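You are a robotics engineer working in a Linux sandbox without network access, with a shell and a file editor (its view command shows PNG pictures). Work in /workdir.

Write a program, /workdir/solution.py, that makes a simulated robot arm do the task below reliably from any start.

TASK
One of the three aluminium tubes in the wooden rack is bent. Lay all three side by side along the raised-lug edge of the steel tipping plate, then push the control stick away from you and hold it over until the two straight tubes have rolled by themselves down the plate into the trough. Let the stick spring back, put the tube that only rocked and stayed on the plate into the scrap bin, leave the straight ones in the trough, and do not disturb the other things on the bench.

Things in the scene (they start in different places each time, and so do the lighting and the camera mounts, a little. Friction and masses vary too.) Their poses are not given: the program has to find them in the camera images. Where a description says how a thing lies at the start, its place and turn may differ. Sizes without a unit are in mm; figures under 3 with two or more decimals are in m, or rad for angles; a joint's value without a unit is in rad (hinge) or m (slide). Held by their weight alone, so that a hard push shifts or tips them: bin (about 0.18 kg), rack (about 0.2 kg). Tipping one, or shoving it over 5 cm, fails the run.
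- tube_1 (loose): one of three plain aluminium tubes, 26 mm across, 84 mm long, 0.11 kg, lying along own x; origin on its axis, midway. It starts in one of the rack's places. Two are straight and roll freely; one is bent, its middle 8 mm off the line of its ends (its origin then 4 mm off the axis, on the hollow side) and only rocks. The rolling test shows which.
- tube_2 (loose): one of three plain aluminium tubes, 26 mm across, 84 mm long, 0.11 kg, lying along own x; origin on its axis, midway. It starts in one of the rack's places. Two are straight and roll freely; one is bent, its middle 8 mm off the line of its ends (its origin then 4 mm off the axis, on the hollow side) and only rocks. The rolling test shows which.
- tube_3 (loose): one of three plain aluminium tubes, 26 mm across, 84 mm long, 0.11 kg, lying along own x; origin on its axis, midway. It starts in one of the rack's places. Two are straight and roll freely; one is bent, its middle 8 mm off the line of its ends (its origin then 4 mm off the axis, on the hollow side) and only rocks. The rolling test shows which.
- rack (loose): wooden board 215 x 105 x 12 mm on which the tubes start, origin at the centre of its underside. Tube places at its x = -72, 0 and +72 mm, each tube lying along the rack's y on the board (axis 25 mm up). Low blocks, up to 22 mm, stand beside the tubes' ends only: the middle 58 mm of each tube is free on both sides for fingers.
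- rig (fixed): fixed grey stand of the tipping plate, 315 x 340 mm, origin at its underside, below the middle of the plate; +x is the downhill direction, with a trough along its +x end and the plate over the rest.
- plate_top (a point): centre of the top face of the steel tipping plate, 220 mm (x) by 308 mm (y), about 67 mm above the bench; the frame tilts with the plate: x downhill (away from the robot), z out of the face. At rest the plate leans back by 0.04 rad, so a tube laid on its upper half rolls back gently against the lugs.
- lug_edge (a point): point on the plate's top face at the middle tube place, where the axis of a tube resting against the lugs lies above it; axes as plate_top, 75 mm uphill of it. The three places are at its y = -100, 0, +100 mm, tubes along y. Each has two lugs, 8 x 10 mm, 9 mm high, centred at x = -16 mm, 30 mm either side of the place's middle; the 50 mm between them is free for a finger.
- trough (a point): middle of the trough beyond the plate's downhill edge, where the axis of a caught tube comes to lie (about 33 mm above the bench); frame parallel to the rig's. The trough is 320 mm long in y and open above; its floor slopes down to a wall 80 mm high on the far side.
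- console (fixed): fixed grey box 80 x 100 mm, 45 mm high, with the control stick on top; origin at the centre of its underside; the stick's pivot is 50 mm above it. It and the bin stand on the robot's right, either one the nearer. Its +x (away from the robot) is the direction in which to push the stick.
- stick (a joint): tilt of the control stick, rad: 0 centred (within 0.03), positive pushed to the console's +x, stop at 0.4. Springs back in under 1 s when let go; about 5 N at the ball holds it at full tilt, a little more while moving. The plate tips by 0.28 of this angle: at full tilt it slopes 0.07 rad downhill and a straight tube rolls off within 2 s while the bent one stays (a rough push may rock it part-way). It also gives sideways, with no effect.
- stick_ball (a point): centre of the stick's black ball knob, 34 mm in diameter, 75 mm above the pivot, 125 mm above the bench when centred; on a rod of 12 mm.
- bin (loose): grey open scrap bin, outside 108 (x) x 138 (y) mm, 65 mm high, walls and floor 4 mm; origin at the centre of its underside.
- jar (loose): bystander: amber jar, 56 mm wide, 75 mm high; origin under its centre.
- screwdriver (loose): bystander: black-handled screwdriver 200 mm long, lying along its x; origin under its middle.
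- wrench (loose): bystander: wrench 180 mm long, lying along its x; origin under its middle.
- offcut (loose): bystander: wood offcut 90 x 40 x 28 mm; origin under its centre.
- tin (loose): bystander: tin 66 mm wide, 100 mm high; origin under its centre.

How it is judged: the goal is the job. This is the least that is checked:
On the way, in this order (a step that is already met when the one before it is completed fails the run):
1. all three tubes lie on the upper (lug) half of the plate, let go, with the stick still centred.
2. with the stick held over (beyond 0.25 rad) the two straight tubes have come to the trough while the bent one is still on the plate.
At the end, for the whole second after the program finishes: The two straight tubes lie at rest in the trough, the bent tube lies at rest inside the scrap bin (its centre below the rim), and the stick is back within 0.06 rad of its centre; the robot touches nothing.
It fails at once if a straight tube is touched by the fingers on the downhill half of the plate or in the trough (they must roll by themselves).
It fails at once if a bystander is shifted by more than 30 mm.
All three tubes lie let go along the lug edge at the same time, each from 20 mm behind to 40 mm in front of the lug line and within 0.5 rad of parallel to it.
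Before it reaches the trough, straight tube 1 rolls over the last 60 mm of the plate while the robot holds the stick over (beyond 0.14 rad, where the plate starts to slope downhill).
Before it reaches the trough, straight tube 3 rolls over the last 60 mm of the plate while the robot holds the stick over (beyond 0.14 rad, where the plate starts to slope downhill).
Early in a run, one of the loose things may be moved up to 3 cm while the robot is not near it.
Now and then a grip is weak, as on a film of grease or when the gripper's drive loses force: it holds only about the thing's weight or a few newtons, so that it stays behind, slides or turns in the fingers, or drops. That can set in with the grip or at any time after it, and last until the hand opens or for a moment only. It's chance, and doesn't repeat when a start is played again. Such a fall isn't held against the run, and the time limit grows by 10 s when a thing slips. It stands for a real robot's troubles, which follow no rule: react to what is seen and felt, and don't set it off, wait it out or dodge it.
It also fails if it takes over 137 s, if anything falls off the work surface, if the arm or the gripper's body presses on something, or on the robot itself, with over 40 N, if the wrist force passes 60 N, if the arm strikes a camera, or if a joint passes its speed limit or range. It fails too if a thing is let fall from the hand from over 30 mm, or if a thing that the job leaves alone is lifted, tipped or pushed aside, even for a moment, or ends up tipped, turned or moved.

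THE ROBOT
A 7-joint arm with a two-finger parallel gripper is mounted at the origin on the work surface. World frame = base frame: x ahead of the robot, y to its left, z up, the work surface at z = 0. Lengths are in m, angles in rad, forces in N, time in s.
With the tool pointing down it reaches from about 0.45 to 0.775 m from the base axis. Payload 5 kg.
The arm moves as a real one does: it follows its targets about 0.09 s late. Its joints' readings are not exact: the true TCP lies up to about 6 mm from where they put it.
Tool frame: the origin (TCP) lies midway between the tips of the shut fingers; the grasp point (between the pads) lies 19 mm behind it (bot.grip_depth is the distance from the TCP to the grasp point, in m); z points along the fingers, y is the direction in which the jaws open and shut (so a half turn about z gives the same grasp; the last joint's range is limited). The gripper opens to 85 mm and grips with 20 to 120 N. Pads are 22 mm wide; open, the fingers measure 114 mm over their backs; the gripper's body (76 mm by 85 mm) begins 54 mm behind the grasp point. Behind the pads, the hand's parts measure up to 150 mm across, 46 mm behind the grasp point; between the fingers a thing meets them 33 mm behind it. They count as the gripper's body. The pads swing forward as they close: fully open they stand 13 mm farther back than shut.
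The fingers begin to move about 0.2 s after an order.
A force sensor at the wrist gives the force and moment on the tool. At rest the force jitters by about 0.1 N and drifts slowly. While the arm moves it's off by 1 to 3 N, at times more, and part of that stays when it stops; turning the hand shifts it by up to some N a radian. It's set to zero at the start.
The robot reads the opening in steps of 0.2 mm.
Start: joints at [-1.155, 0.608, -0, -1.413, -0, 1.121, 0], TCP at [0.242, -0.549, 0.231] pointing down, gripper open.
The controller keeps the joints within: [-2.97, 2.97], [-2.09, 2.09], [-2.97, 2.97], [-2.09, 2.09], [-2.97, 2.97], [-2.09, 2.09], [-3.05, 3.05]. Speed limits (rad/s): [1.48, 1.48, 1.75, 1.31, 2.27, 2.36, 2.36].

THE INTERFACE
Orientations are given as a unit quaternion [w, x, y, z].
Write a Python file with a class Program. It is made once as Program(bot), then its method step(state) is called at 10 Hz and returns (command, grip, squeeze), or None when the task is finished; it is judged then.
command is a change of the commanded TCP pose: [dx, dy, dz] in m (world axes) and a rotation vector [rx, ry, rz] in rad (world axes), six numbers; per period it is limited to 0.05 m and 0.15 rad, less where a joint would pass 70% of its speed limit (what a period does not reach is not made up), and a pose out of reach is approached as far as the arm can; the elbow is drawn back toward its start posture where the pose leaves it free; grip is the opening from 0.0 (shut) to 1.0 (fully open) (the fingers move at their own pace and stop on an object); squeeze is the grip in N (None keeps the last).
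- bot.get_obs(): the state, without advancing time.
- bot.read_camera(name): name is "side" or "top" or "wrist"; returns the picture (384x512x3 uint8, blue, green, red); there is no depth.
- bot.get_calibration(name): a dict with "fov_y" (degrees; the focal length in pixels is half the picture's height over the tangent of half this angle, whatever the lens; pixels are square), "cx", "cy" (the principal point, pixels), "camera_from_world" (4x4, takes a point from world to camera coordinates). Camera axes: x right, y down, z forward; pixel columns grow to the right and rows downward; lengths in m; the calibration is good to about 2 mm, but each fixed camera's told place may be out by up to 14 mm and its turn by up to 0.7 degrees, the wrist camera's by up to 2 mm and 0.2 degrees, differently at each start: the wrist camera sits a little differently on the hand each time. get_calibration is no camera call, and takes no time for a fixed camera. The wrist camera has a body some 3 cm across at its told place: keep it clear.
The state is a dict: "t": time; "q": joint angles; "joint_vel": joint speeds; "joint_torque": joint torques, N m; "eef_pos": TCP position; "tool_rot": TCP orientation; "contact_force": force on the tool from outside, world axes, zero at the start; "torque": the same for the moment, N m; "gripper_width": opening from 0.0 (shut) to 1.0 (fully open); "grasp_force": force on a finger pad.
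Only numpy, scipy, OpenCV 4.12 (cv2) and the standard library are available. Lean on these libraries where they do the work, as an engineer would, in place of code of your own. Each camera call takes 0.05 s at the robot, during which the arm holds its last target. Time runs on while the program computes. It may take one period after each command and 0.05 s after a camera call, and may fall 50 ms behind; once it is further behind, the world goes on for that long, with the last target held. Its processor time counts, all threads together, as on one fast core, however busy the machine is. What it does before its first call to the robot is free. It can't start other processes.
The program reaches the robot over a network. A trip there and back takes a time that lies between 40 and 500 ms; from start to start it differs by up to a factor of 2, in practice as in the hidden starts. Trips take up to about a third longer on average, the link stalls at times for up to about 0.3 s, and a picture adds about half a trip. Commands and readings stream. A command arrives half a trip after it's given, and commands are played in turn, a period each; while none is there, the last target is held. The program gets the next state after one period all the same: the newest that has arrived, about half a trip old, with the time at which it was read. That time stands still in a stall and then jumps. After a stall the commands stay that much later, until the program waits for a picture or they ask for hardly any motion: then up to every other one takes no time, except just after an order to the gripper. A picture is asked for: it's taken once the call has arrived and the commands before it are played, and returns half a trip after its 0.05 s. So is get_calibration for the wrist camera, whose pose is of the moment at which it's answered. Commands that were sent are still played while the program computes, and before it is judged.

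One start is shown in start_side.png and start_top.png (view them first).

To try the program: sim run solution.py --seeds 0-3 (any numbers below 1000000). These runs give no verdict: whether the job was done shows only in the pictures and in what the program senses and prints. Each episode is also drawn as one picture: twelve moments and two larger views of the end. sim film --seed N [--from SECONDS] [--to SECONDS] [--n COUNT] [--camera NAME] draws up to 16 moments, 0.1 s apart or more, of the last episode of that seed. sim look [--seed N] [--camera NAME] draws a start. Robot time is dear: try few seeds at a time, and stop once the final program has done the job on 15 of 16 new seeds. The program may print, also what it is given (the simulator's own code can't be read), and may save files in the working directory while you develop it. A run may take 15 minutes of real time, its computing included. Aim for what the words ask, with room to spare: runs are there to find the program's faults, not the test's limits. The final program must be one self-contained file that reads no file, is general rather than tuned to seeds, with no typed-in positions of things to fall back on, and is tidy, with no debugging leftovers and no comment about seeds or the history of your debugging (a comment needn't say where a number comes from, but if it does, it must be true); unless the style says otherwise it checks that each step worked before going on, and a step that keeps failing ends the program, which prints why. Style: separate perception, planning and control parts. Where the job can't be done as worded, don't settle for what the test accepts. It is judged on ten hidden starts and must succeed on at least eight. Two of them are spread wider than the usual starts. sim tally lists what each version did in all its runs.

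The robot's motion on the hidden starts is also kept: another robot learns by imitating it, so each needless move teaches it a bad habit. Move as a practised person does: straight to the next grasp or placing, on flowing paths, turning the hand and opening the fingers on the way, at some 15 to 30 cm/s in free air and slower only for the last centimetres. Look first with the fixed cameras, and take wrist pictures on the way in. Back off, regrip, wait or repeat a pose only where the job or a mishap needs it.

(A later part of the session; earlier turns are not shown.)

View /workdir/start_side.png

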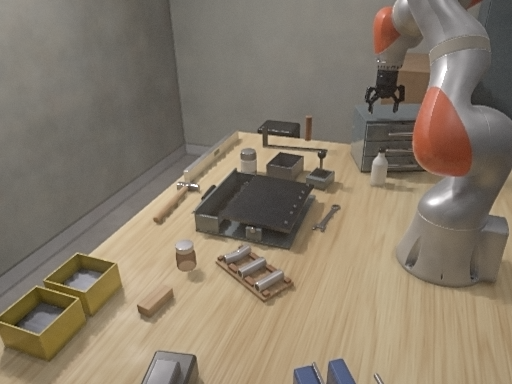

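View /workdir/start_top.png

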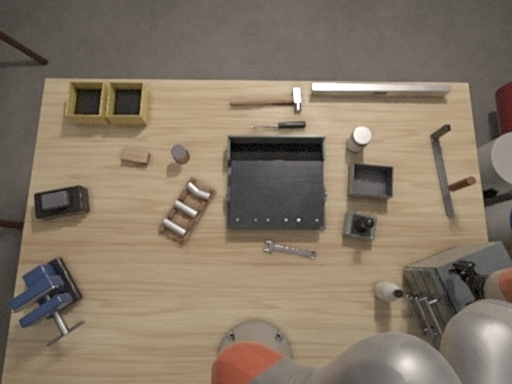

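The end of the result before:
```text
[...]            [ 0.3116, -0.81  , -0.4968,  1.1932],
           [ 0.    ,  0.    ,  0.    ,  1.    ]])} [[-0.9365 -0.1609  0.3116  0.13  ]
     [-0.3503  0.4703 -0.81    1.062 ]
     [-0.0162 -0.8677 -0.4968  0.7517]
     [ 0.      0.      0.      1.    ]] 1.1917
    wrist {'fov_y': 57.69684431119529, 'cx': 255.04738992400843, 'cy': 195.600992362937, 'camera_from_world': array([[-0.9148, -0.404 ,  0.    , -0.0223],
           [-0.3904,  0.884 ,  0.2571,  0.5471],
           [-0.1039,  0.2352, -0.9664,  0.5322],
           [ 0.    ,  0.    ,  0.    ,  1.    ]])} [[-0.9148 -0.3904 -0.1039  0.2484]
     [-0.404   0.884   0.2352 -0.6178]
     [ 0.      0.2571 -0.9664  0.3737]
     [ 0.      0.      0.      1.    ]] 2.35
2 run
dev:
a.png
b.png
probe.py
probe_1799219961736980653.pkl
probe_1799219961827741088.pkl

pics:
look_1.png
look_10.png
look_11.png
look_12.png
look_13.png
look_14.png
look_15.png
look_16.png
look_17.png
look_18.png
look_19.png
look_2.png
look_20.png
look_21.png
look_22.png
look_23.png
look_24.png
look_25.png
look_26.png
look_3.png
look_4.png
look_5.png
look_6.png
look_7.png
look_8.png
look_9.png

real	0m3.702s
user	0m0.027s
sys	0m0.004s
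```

```bash
cd /workdir; cat > dev/v.py <<'E'
import cv2,numpy as np,pickle,glob
out=[]
for f in sorted(glob.glob('dev/probe_*.pkl')):
    d=pickle.load(open(f,'rb'))
    im,c=d['top']; fl=192/np.tan(np.radians(c['fov_y'])/2);K=np.array([[fl,0,c['cx']],[0,fl,c['cy']],[0,0,1]]);P=K@np.array(c['camera_from_world'])[:3]
    s=0.0007;z=0.05
    A=np.array([[0,-s,0.95],[-s,0,0.55],[0,0,z],[0,0,1]])
    out.append(cv2.warpPerspective(im,P@A,(1500,900),flags=cv2.WARP_INVERSE_MAP|cv2.INTER_CUBIC))
cv2.imwrite('dev/a.png',np.vstack(out))
E
python3 dev/v.py
```

View /workdir/dev/a.png

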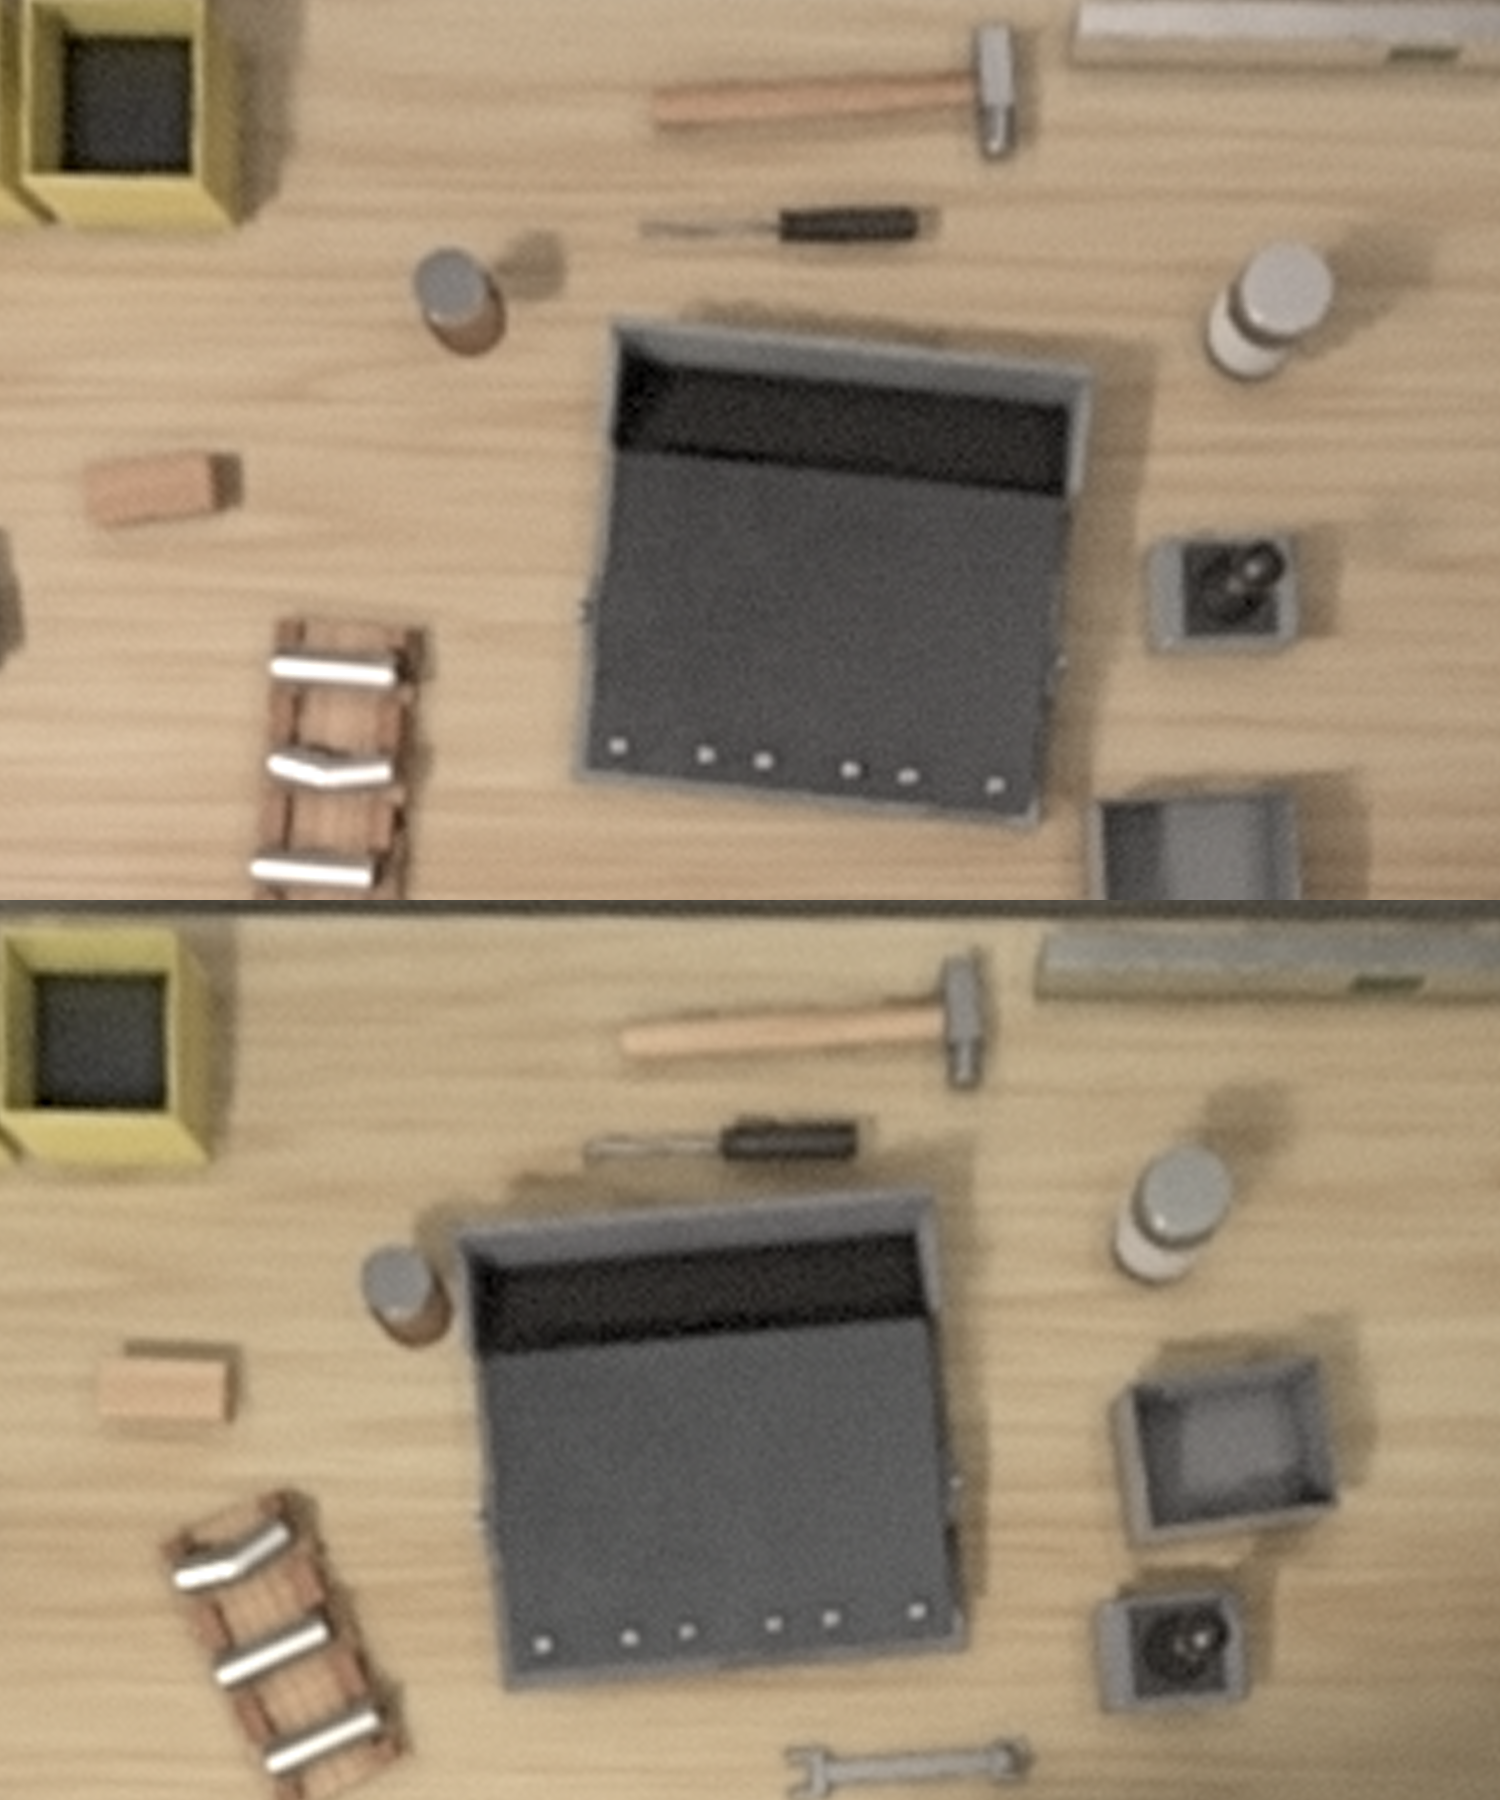

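```bash
cd /workdir; cat > dev/survey.py <<'E'
import numpy as np, pickle, time
from scipy.spatial.transform import Rotation as R
class Program:
    def __init__(s,bot):
        s.bot=bot; s.g=None; s.grip=1.0; s.log=[]; s.pics=[]
    def move(s,p,yaw,v=0.22):
        p0=s.p.copy();y0=s.yaw;p=np.array(p)
        n=int(max(np.linalg.norm(p-p0)/v*1.5,abs(yaw-y0)/1.0*1.5,0.6)*10)
        for i in range(1,n+1):
            u=i/n;u=u*u*(3-2*u)
            q=p0+(p-p0)*u;y=y0+(yaw-y0)*u
            c=np.r_[q-s.p,0,0,y-s.yaw];s.p=q;s.yaw=y
            yield c
    def pic(s,n,cams=('wrist',)):
        yield np.zeros(6)
        for c in cams:
            im=s.bot.read_camera(c);o=s.bot.get_obs();cal=s.bot.get_calibration(c)
            s.pics.append((n,c,im,cal,o,s.bot.get_obs()))
        print(n,o['t'],np.round(o['eef_pos']-s.p,4),np.round(o['q'],2),np.round(o['contact_force'],1))
    def run(s):
        cal=s.bot.get_calibration('top');seed=0 if cal['camera_from_world'][0][3]<0.01 else 1
        rack,ry,lug,ly,con,bn=[((.411,.319),-.08,(.43,-.014),-.1,(.536,-.311),(.345,-.29)),((.435,.358),.45,(.455,.04),.08,(.425,-.275),(.56,-.31))][seed]
        h=np.pi/2
        s.grip=0.65
        yield from s.move((.42,-.35,.24),-.3)
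        yield from s.move((*bn,.17),0);yield from s.pic('bin0')
        yield from s.move((*bn,.14),h);yield from s.pic('bin')
        yield from s.move((*bn,.19),h)
        yield from s.move((*con,.19),h);yield from s.pic('con',('wrist','top','side'))
        yield from s.move((*lug,.19),h+ly);yield from s.pic('lug19')
        yield from s.move((*lug,.13),h+ly);yield from s.pic('lug13')
        yield from s.move((*rack,.13),h+ry);yield from s.pic('rack13')
        yield from s.move((*rack,.08),h+ry);yield from s.pic('rack8')
        s.grip=0.3
        for i in range(8): yield np.zeros(6)
        yield from s.pic('rack8c',('wrist','side'))
        pickle.dump((s.pics,s.log),open(f'dev/survey{seed}.pkl','wb'))
    def step(s,st):
        s.st=st
        if s.g is None: s.p=np.array(st['eef_pos']);s.yaw=-1.155;s.g=s.run()
        c=next(s.g,None)
        s.log.append((st,s.p.copy(),s.yaw))
        return None if c is None else (c,s.grip,40)
E
time sim run dev/survey.py --seeds 0-1; cat > dev/v.py <<'E'
import cv2,numpy as np,pickle,glob
for k in (0,1):
    pics,log=pickle.load(open(f'dev/survey{k}.pkl','rb'))
    im=[p[2] for p in pics]; im+= [im[0]*0]*(12-len(im))
    cv2.imwrite(f'dev/{"ab"[k]}.png',np.vstack([np.hstack(im[i:i+3]) for i in range(0,12,3)]))
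E
python3 dev/v.py
```

View /workdir/dev/a.png

View /workdir/dev/b.png

```text
seed 0: ran (26.52 s)
  peaks (forces smoothed over 0.04 s; joint_speed as a share of its limit): {'wrist_N': 2.32, 'joint_speed': 0.49}
  printed:
    bin0 3.1583 [-0. -0.  0.] [-0.86  0.4   0.19 -1.94 -0.1   0.81 -0.61] [-0.7 -0.1 -0.4]
    bin 6.725 [-0.  0.  0.] [-1.03  0.49  0.41 -1.96 -0.28  0.75 -2.03] [-0.6 -1.5  0.2]
    con 11.6083 [-0.  0. -0.] [-0.68  0.71  0.24 -1.38 -0.18  1.08 -1.98] [-1.1 -1.9 -0. ]
    lug19 14.5583 [0. 0. 0.] [-0.18  0.33  0.17 -1.98 -0.07  0.84 -1.44] [-1.  -1.8  0.1]
    lug13 16.375 [-0.  0. -0.] [-0.14  0.44  0.13 -2.02 -0.09  0.68 -1.43] [-1.2 -1.6 -0.2]
    rack13 19.7917 [-0.  0. -0.] [ 0.58  0.59  0.11 -1.75 -0.09  0.8  -0.76] [-0.7 -1.   0.2]
    rack8 21.7 [-0.  0. -0.] [ 0.6   0.68  0.08 -1.77 -0.08  0.7  -0.77] [-0.9 -1.2 -0.4]
    rack8c 24.9833 [-0.  0. -0.] [ 0.62  0.68  0.06 -1.77 -0.06  0.7  -0.79] [-0.6 -1.1 -0.3]
seed 1: ran (26.12 s)
  peaks (forces smoothed over 0.04 s; joint_speed as a share of its limit): {'wrist_N': 3.37, 'joint_speed': 0.58}
  printed:
    bin0 3.525 [ 0.  0. -0.] [-0.61  0.77  0.17 -1.31 -0.13  1.07 -0.42] [0.1 0.7 0.2]
    bin 7.1417 [0. 0. 0.] [-0.68  0.82  0.29 -1.33 -0.24  1.03 -1.92] [-0.1  1.3  0.1]
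    con 11.55 [0. 0. 0.] [-0.71  0.47  0.17 -1.76 -0.1   0.91 -2.06] [-0.1  1.4  0.2]
    lug19 14.4 [0. 0. 0.] [-0.08  0.38  0.2  -1.91 -0.1   0.86 -1.48] [-0.4  1.3  0.1]
    lug13 16.2917 [-0.  0. -0.] [-0.04  0.49  0.16 -1.95 -0.11  0.72 -1.47] [-0.5  1.   0.4]
    rack13 19.5833 [-0.  0.  0.] [ 0.57  0.67  0.16 -1.61 -0.13  0.87 -1.23] [-0.1  0.9 -0.2]
    rack8 21.3917 [-0.  0.  0.] [ 0.61  0.75  0.12 -1.63 -0.11  0.77 -1.25] [-0.4  1.1 -0. ]
    rack8c 24.6167 [-0. -0.  0.] [ 0.63  0.75  0.08 -1.63 -0.08  0.77 -1.27] [-0.3  1.3  0.1]
seed 0 drawn, picture: /workdir/pics/film_4_0.png
seed 1 drawn, picture: /workdir/pics/film_4_1.png
2 run

real	0m19.190s
user	0m0.023s
sys	0m0.004s
```

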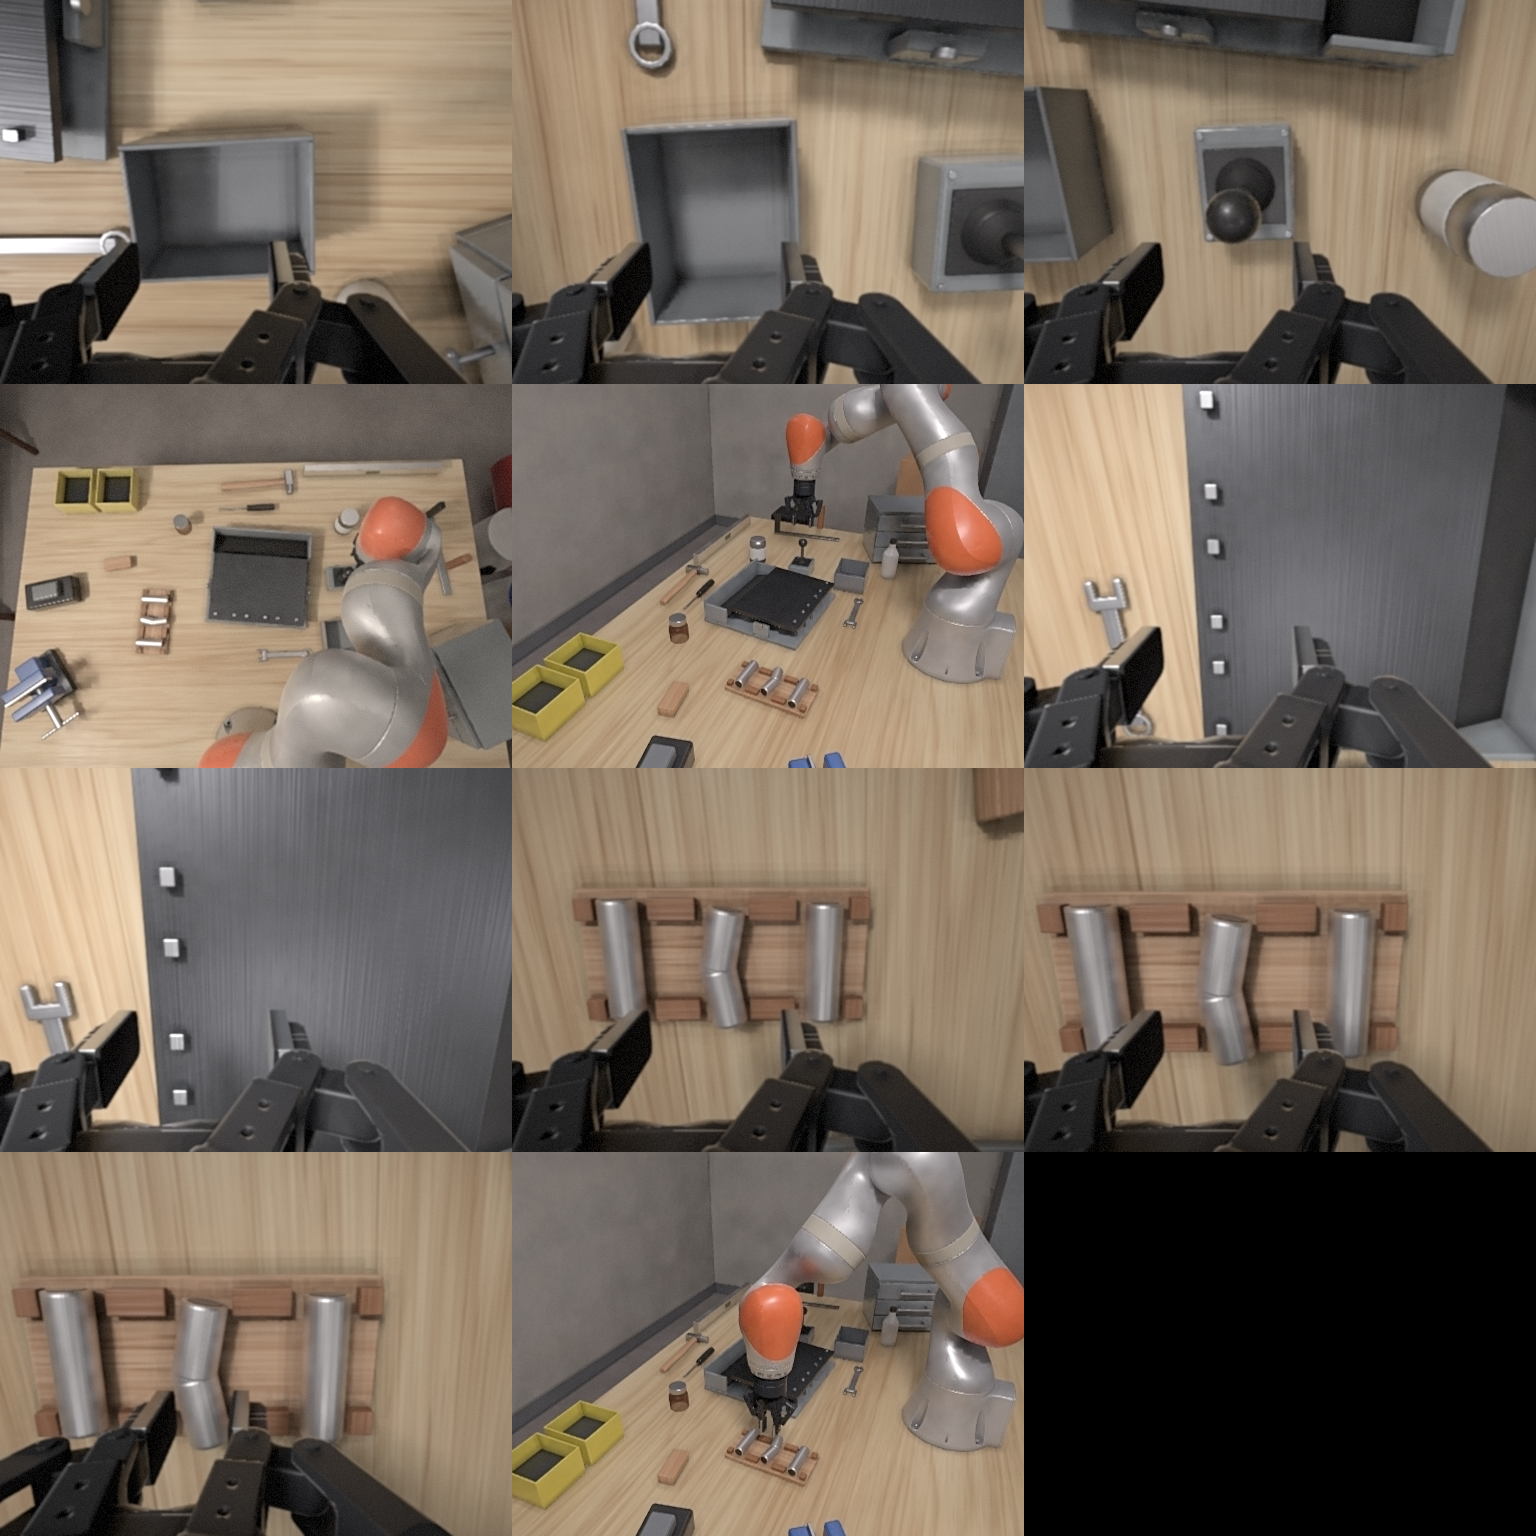

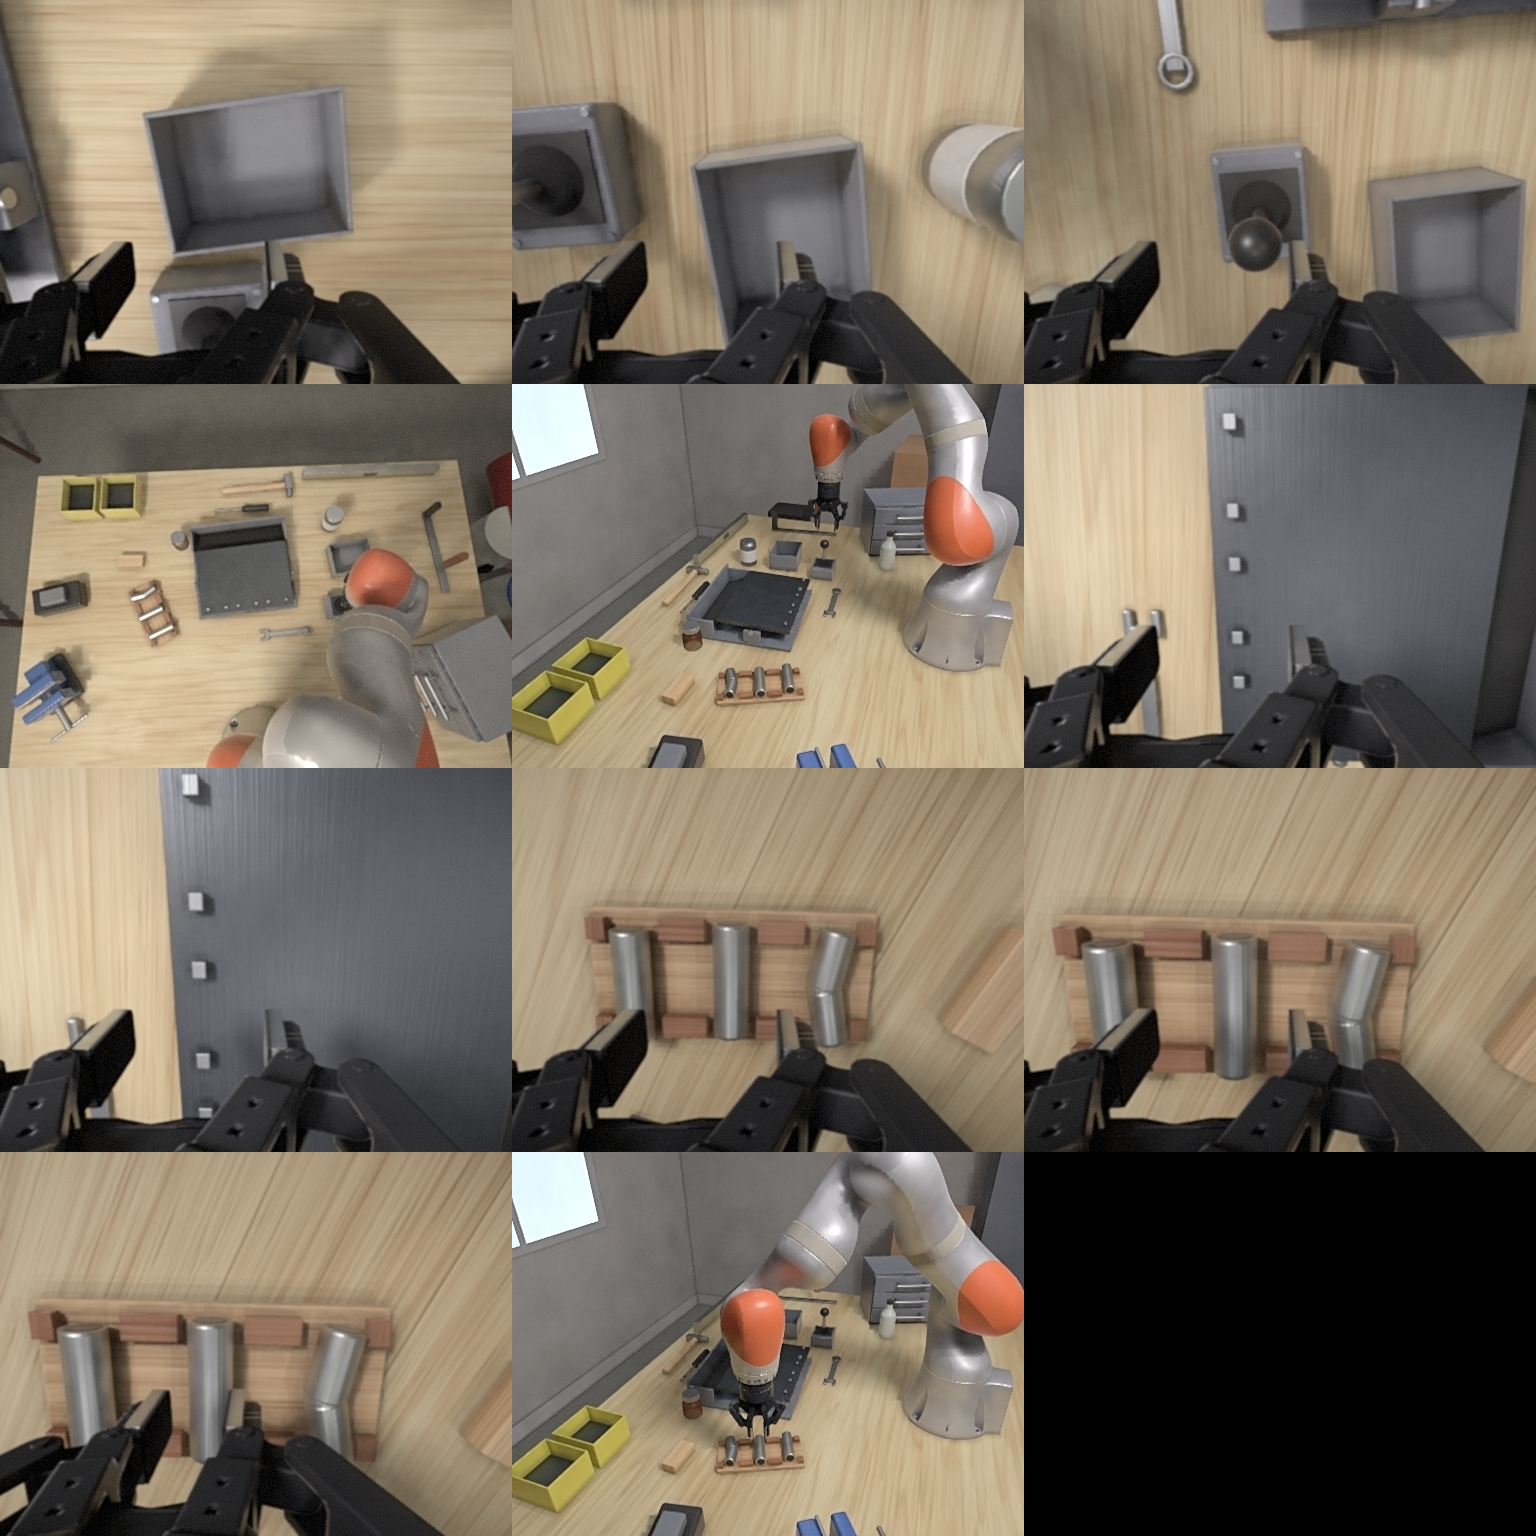

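```bash
cd /workdir; cat > dev/v.py <<'E'
import cv2,numpy as np,pickle,glob
from scipy.optimize import least_squares
np.set_printoptions(precision=4,suppress=True,linewidth=150)
def KT(c):
    fl=192/np.tan(np.radians(c['fov_y'])/2);return np.array([[fl,0,c['cx']],[0,fl,c['cy']],[0,0,1]]),np.array(c['camera_from_world'])
out=[]
for k in (0,1):
    pics,log=pickle.load(open(f'dev/survey{k}.pkl','rb'))
    for n,c,im,cal,o,o2 in pics:
        if n.startswith('lug'):
            f=im.astype(np.float32); g=(f[...,2]-f[...,0])/(f[...,2]+f[...,0]+10)
            G=cv2.cvtColor(im,cv2.COLOR_BGR2GRAY).astype(np.float32)
            pts=[]
            for r in range(3,250,3):
                row=G[r-1:r+2].mean(0); d=row[:-2]-row[2:]; d[:100]=0;
                d[np.r_[g[r,:5]*0,g[r,:-7]]<0.08]=0
                j=d.argmax();a,b,c_=d[j-1:j+2]; pts.append((r,j+1+.5*(a-c_)/(a-2*b+c_)))
            pts=np.array(pts);p=np.polyfit(pts[:,0],pts[:,1],2);print(n,p*[1e4,1,1],np.std(np.polyval(p,pts[:,0])-pts[:,1]))
        if n=='rack13' or n=='con':
            f=im.astype(np.float32); g=(f[...,2]-f[...,0])/(f[...,2]+f[...,0]+10)
            h=(f[...,2]-f[...,1])/(f[...,2]+f[...,0]+10)
            if c!='side':out.append(np.hstack([im,cv2.cvtColor(np.clip(g*700+40,0,255).astype(np.uint8),8),cv2.cvtColor(np.clip(h*1000+40,0,255).astype(np.uint8),8)]))
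    if k==0:
        for st,p,y in log[:40]: print(round(st['t'],2),p,st['eef_pos'],st['gripper_width'],st['contact_force'])
cv2.imwrite('dev/a.png',np.vstack([out[i] for i in (0,1,2,4,5)]))
E
python3 dev/v.py
```

View /workdir/dev/a.png

```text
lug19 [ -0.2108   0.0686 157.2185] 0.08944566750518959
lug13 [ -0.1676   0.087  130.0584] 0.06961395107390282
0.0 [ 0.2439 -0.5471  0.2314] [ 0.2423 -0.5489  0.2313] 1.0009953161592504 [0. 0. 0.]
0.0 [ 0.2484 -0.542   0.2316] [ 0.2423 -0.5489  0.2313] 1.0009953161592504 [0. 0. 0.]
0.0 [ 0.2555 -0.5341  0.232 ] [ 0.2423 -0.5489  0.2313] 1.0009953161592504 [0. 0. 0.]
0.07 [ 0.2648 -0.5238  0.2324] [ 0.2423 -0.5489  0.2313] 1.0009953161592504 [ 0.0063  0.1605 -0.1254]
0.21 [ 0.2759 -0.5114  0.233 ] [ 0.2423 -0.5489  0.2313] 1.0009953161592504 [-0.0071 -0.0092  0.0667]
0.27 [ 0.2884 -0.4973  0.2336] [ 0.2424 -0.5488  0.2313] 1.0009953161592504 [-0.2439 -0.609  -0.052 ]
0.38 [ 0.3021 -0.482   0.2342] [ 0.2438 -0.5472  0.2314] 1.0009953161592504 [-1.2767 -0.8614  0.2441]
0.48 [ 0.3164 -0.4659  0.2349] [ 0.2478 -0.5427  0.2316] 0.9217798594847775 [-0.5981 -0.9645 -0.3714]
0.57 [ 0.3312 -0.4494  0.2357] [ 0.2531 -0.5368  0.2318] 0.7897540983606558 [-0.8039 -0.2139 -1.2607]
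0.66 [ 0.3459 -0.4329  0.2364] [ 0.2608 -0.5282  0.2322] 0.655327868852459 [-1.1018 -0.1092  0.0033]
0.78 [ 0.3603 -0.4168  0.2371] [ 0.274  -0.5136  0.2329] 0.6505269320843091 [-1.7847 -0.023   0.1602]
0.9 [ 0.3739 -0.4016  0.2378] [ 0.2884 -0.4975  0.2336] 0.6505269320843091 [-1.0357 -0.6691 -0.2691]
0.97 [ 0.3865 -0.3875  0.2384] [ 0.2985 -0.4862  0.2341] 0.6505269320843091 [-1.5314 -0.39   -0.431 ]
1.07 [ 0.3976 -0.3751  0.2389] [ 0.3127 -0.4703  0.2348] 0.6505269320843091 [-0.9706  0.725   0.0133]
1.21 [ 0.4068 -0.3647  0.2394] [ 0.3323 -0.4485  0.2357] 0.6505269320843091 [ 0.1743  0.7541 -0.4627]
1.31 [ 0.4139 -0.3568  0.2397] [ 0.3469 -0.432   0.2364] 0.6505269320843091 [-1.8538  0.62   -0.5037]
1.37 [ 0.4184 -0.3518  0.2399] [ 0.3553 -0.4226  0.2368] 0.6505269320843091 [-0.7519  1.9518 -0.7366]
1.45 [ 0.42 -0.35  0.24] [ 0.367  -0.4096  0.2374] 0.6505269320843091 [-0.6831 -0.7445 -0.2036]
1.54 [ 0.4168 -0.3474  0.237 ] [ 0.379  -0.3961  0.238 ] 0.6505269320843091 [-0.7889  0.6487 -0.3357]
1.7 [ 0.4083 -0.3406  0.2291] [ 0.3972 -0.3757  0.2389] 0.6505269320843091 [-0.4306  0.2819 -0.2498]
1.8 [ 0.3963 -0.331   0.2179] [ 0.4064 -0.3653  0.2393] 0.6505269320843091 [-0.6214  0.6054 -0.2933]
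1.91 [ 0.3825 -0.32    0.205 ] [ 0.4139 -0.3569  0.2397] 0.6505269320843091 [-0.0392  0.1496 -0.1514]
1.98 [ 0.3687 -0.309   0.1921] [ 0.4171 -0.3533  0.2399] 0.6505269320843091 [ 0.0522  0.4963 -0.0163]
2.06 [ 0.3567 -0.2994  0.1809] [ 0.4192 -0.3509  0.2399] 0.6505269320843091 [ 0.3199 -0.0422  0.2779]
2.16 [ 0.3482 -0.2926  0.173 ] [ 0.418  -0.3485  0.2381] 0.6505269320843091 [ 0.1775 -0.6407  0.6616]
2.29 [ 0.345 -0.29   0.17 ] [ 0.4088 -0.341   0.2294] 0.6505269320843091 [ 0.3535 -0.3433  1.0309]
2.36 [ 0.345 -0.29   0.17 ] [ 0.4015 -0.3352  0.2225] 0.6505269320843091 [-0.7943 -0.1321  0.0395]
2.51 [ 0.345  -0.29    0.1698] [ 0.3817 -0.3194  0.2041] 0.6505269320843091 [-1.6487 -0.9328 -0.6182]
3.76 [ 0.345  -0.29    0.1694] [ 0.345 -0.29   0.17 ] 0.6505269320843091 [-0.6666 -0.2011 -0.229 ]
3.8 [ 0.345  -0.29    0.1686] [ 0.345 -0.29   0.17 ] 0.6505269320843091 [-0.6178 -0.1671 -0.2615]
3.96 [ 0.345  -0.29    0.1676] [ 0.345 -0.29   0.17 ] 0.6505269320843091 [-0.4177 -0.3189 -0.0466]
4.01 [ 0.345  -0.29    0.1664] [ 0.345 -0.29   0.17 ] 0.6505269320843091 [-0.4485  0.0073 -0.2174]
4.11 [ 0.345  -0.29    0.1649] [ 0.345 -0.29   0.17 ] 0.6505269320843091 [-0.6172 -0.1621 -0.033 ]
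4.23 [ 0.345  -0.29    0.1634] [ 0.345  -0.29    0.1698] 0.6505269320843091 [-0.5291 -0.6013  0.0972]
4.34 [ 0.345  -0.29    0.1616] [ 0.345  -0.29    0.1693] 0.6505269320843091 [-1.3648 -0.5362 -0.518 ]
4.44 [ 0.345  -0.29    0.1598] [ 0.345  -0.29    0.1687] 0.6505269320843091 [-0.798  -0.5126  0.0204]
4.49 [ 0.345  -0.29    0.1579] [ 0.345  -0.29    0.1683] 0.6505269320843091 [-0.9666 -0.0799 -0.1349]
4.58 [ 0.345 -0.29   0.156] [ 0.345  -0.29    0.1674] 0.6505269320843091 [-0.8257 -0.4425 -0.1073]
4.73 [ 0.345 -0.29   0.154] [ 0.345  -0.29    0.1655] 0.6505269320843091 [-0.7691 -0.8542  0.2985]
4.8 [ 0.345  -0.29    0.1521] [ 0.345  -0.29    0.1646] 0.6505269320843091 [-1.2939 -0.5432 -0.4314]
lug19 [  0.0741   0.0541 178.5863] 0.22389298647204123
lug13 [ -6.1039   0.1933 153.5981] 7.5447088653704
```

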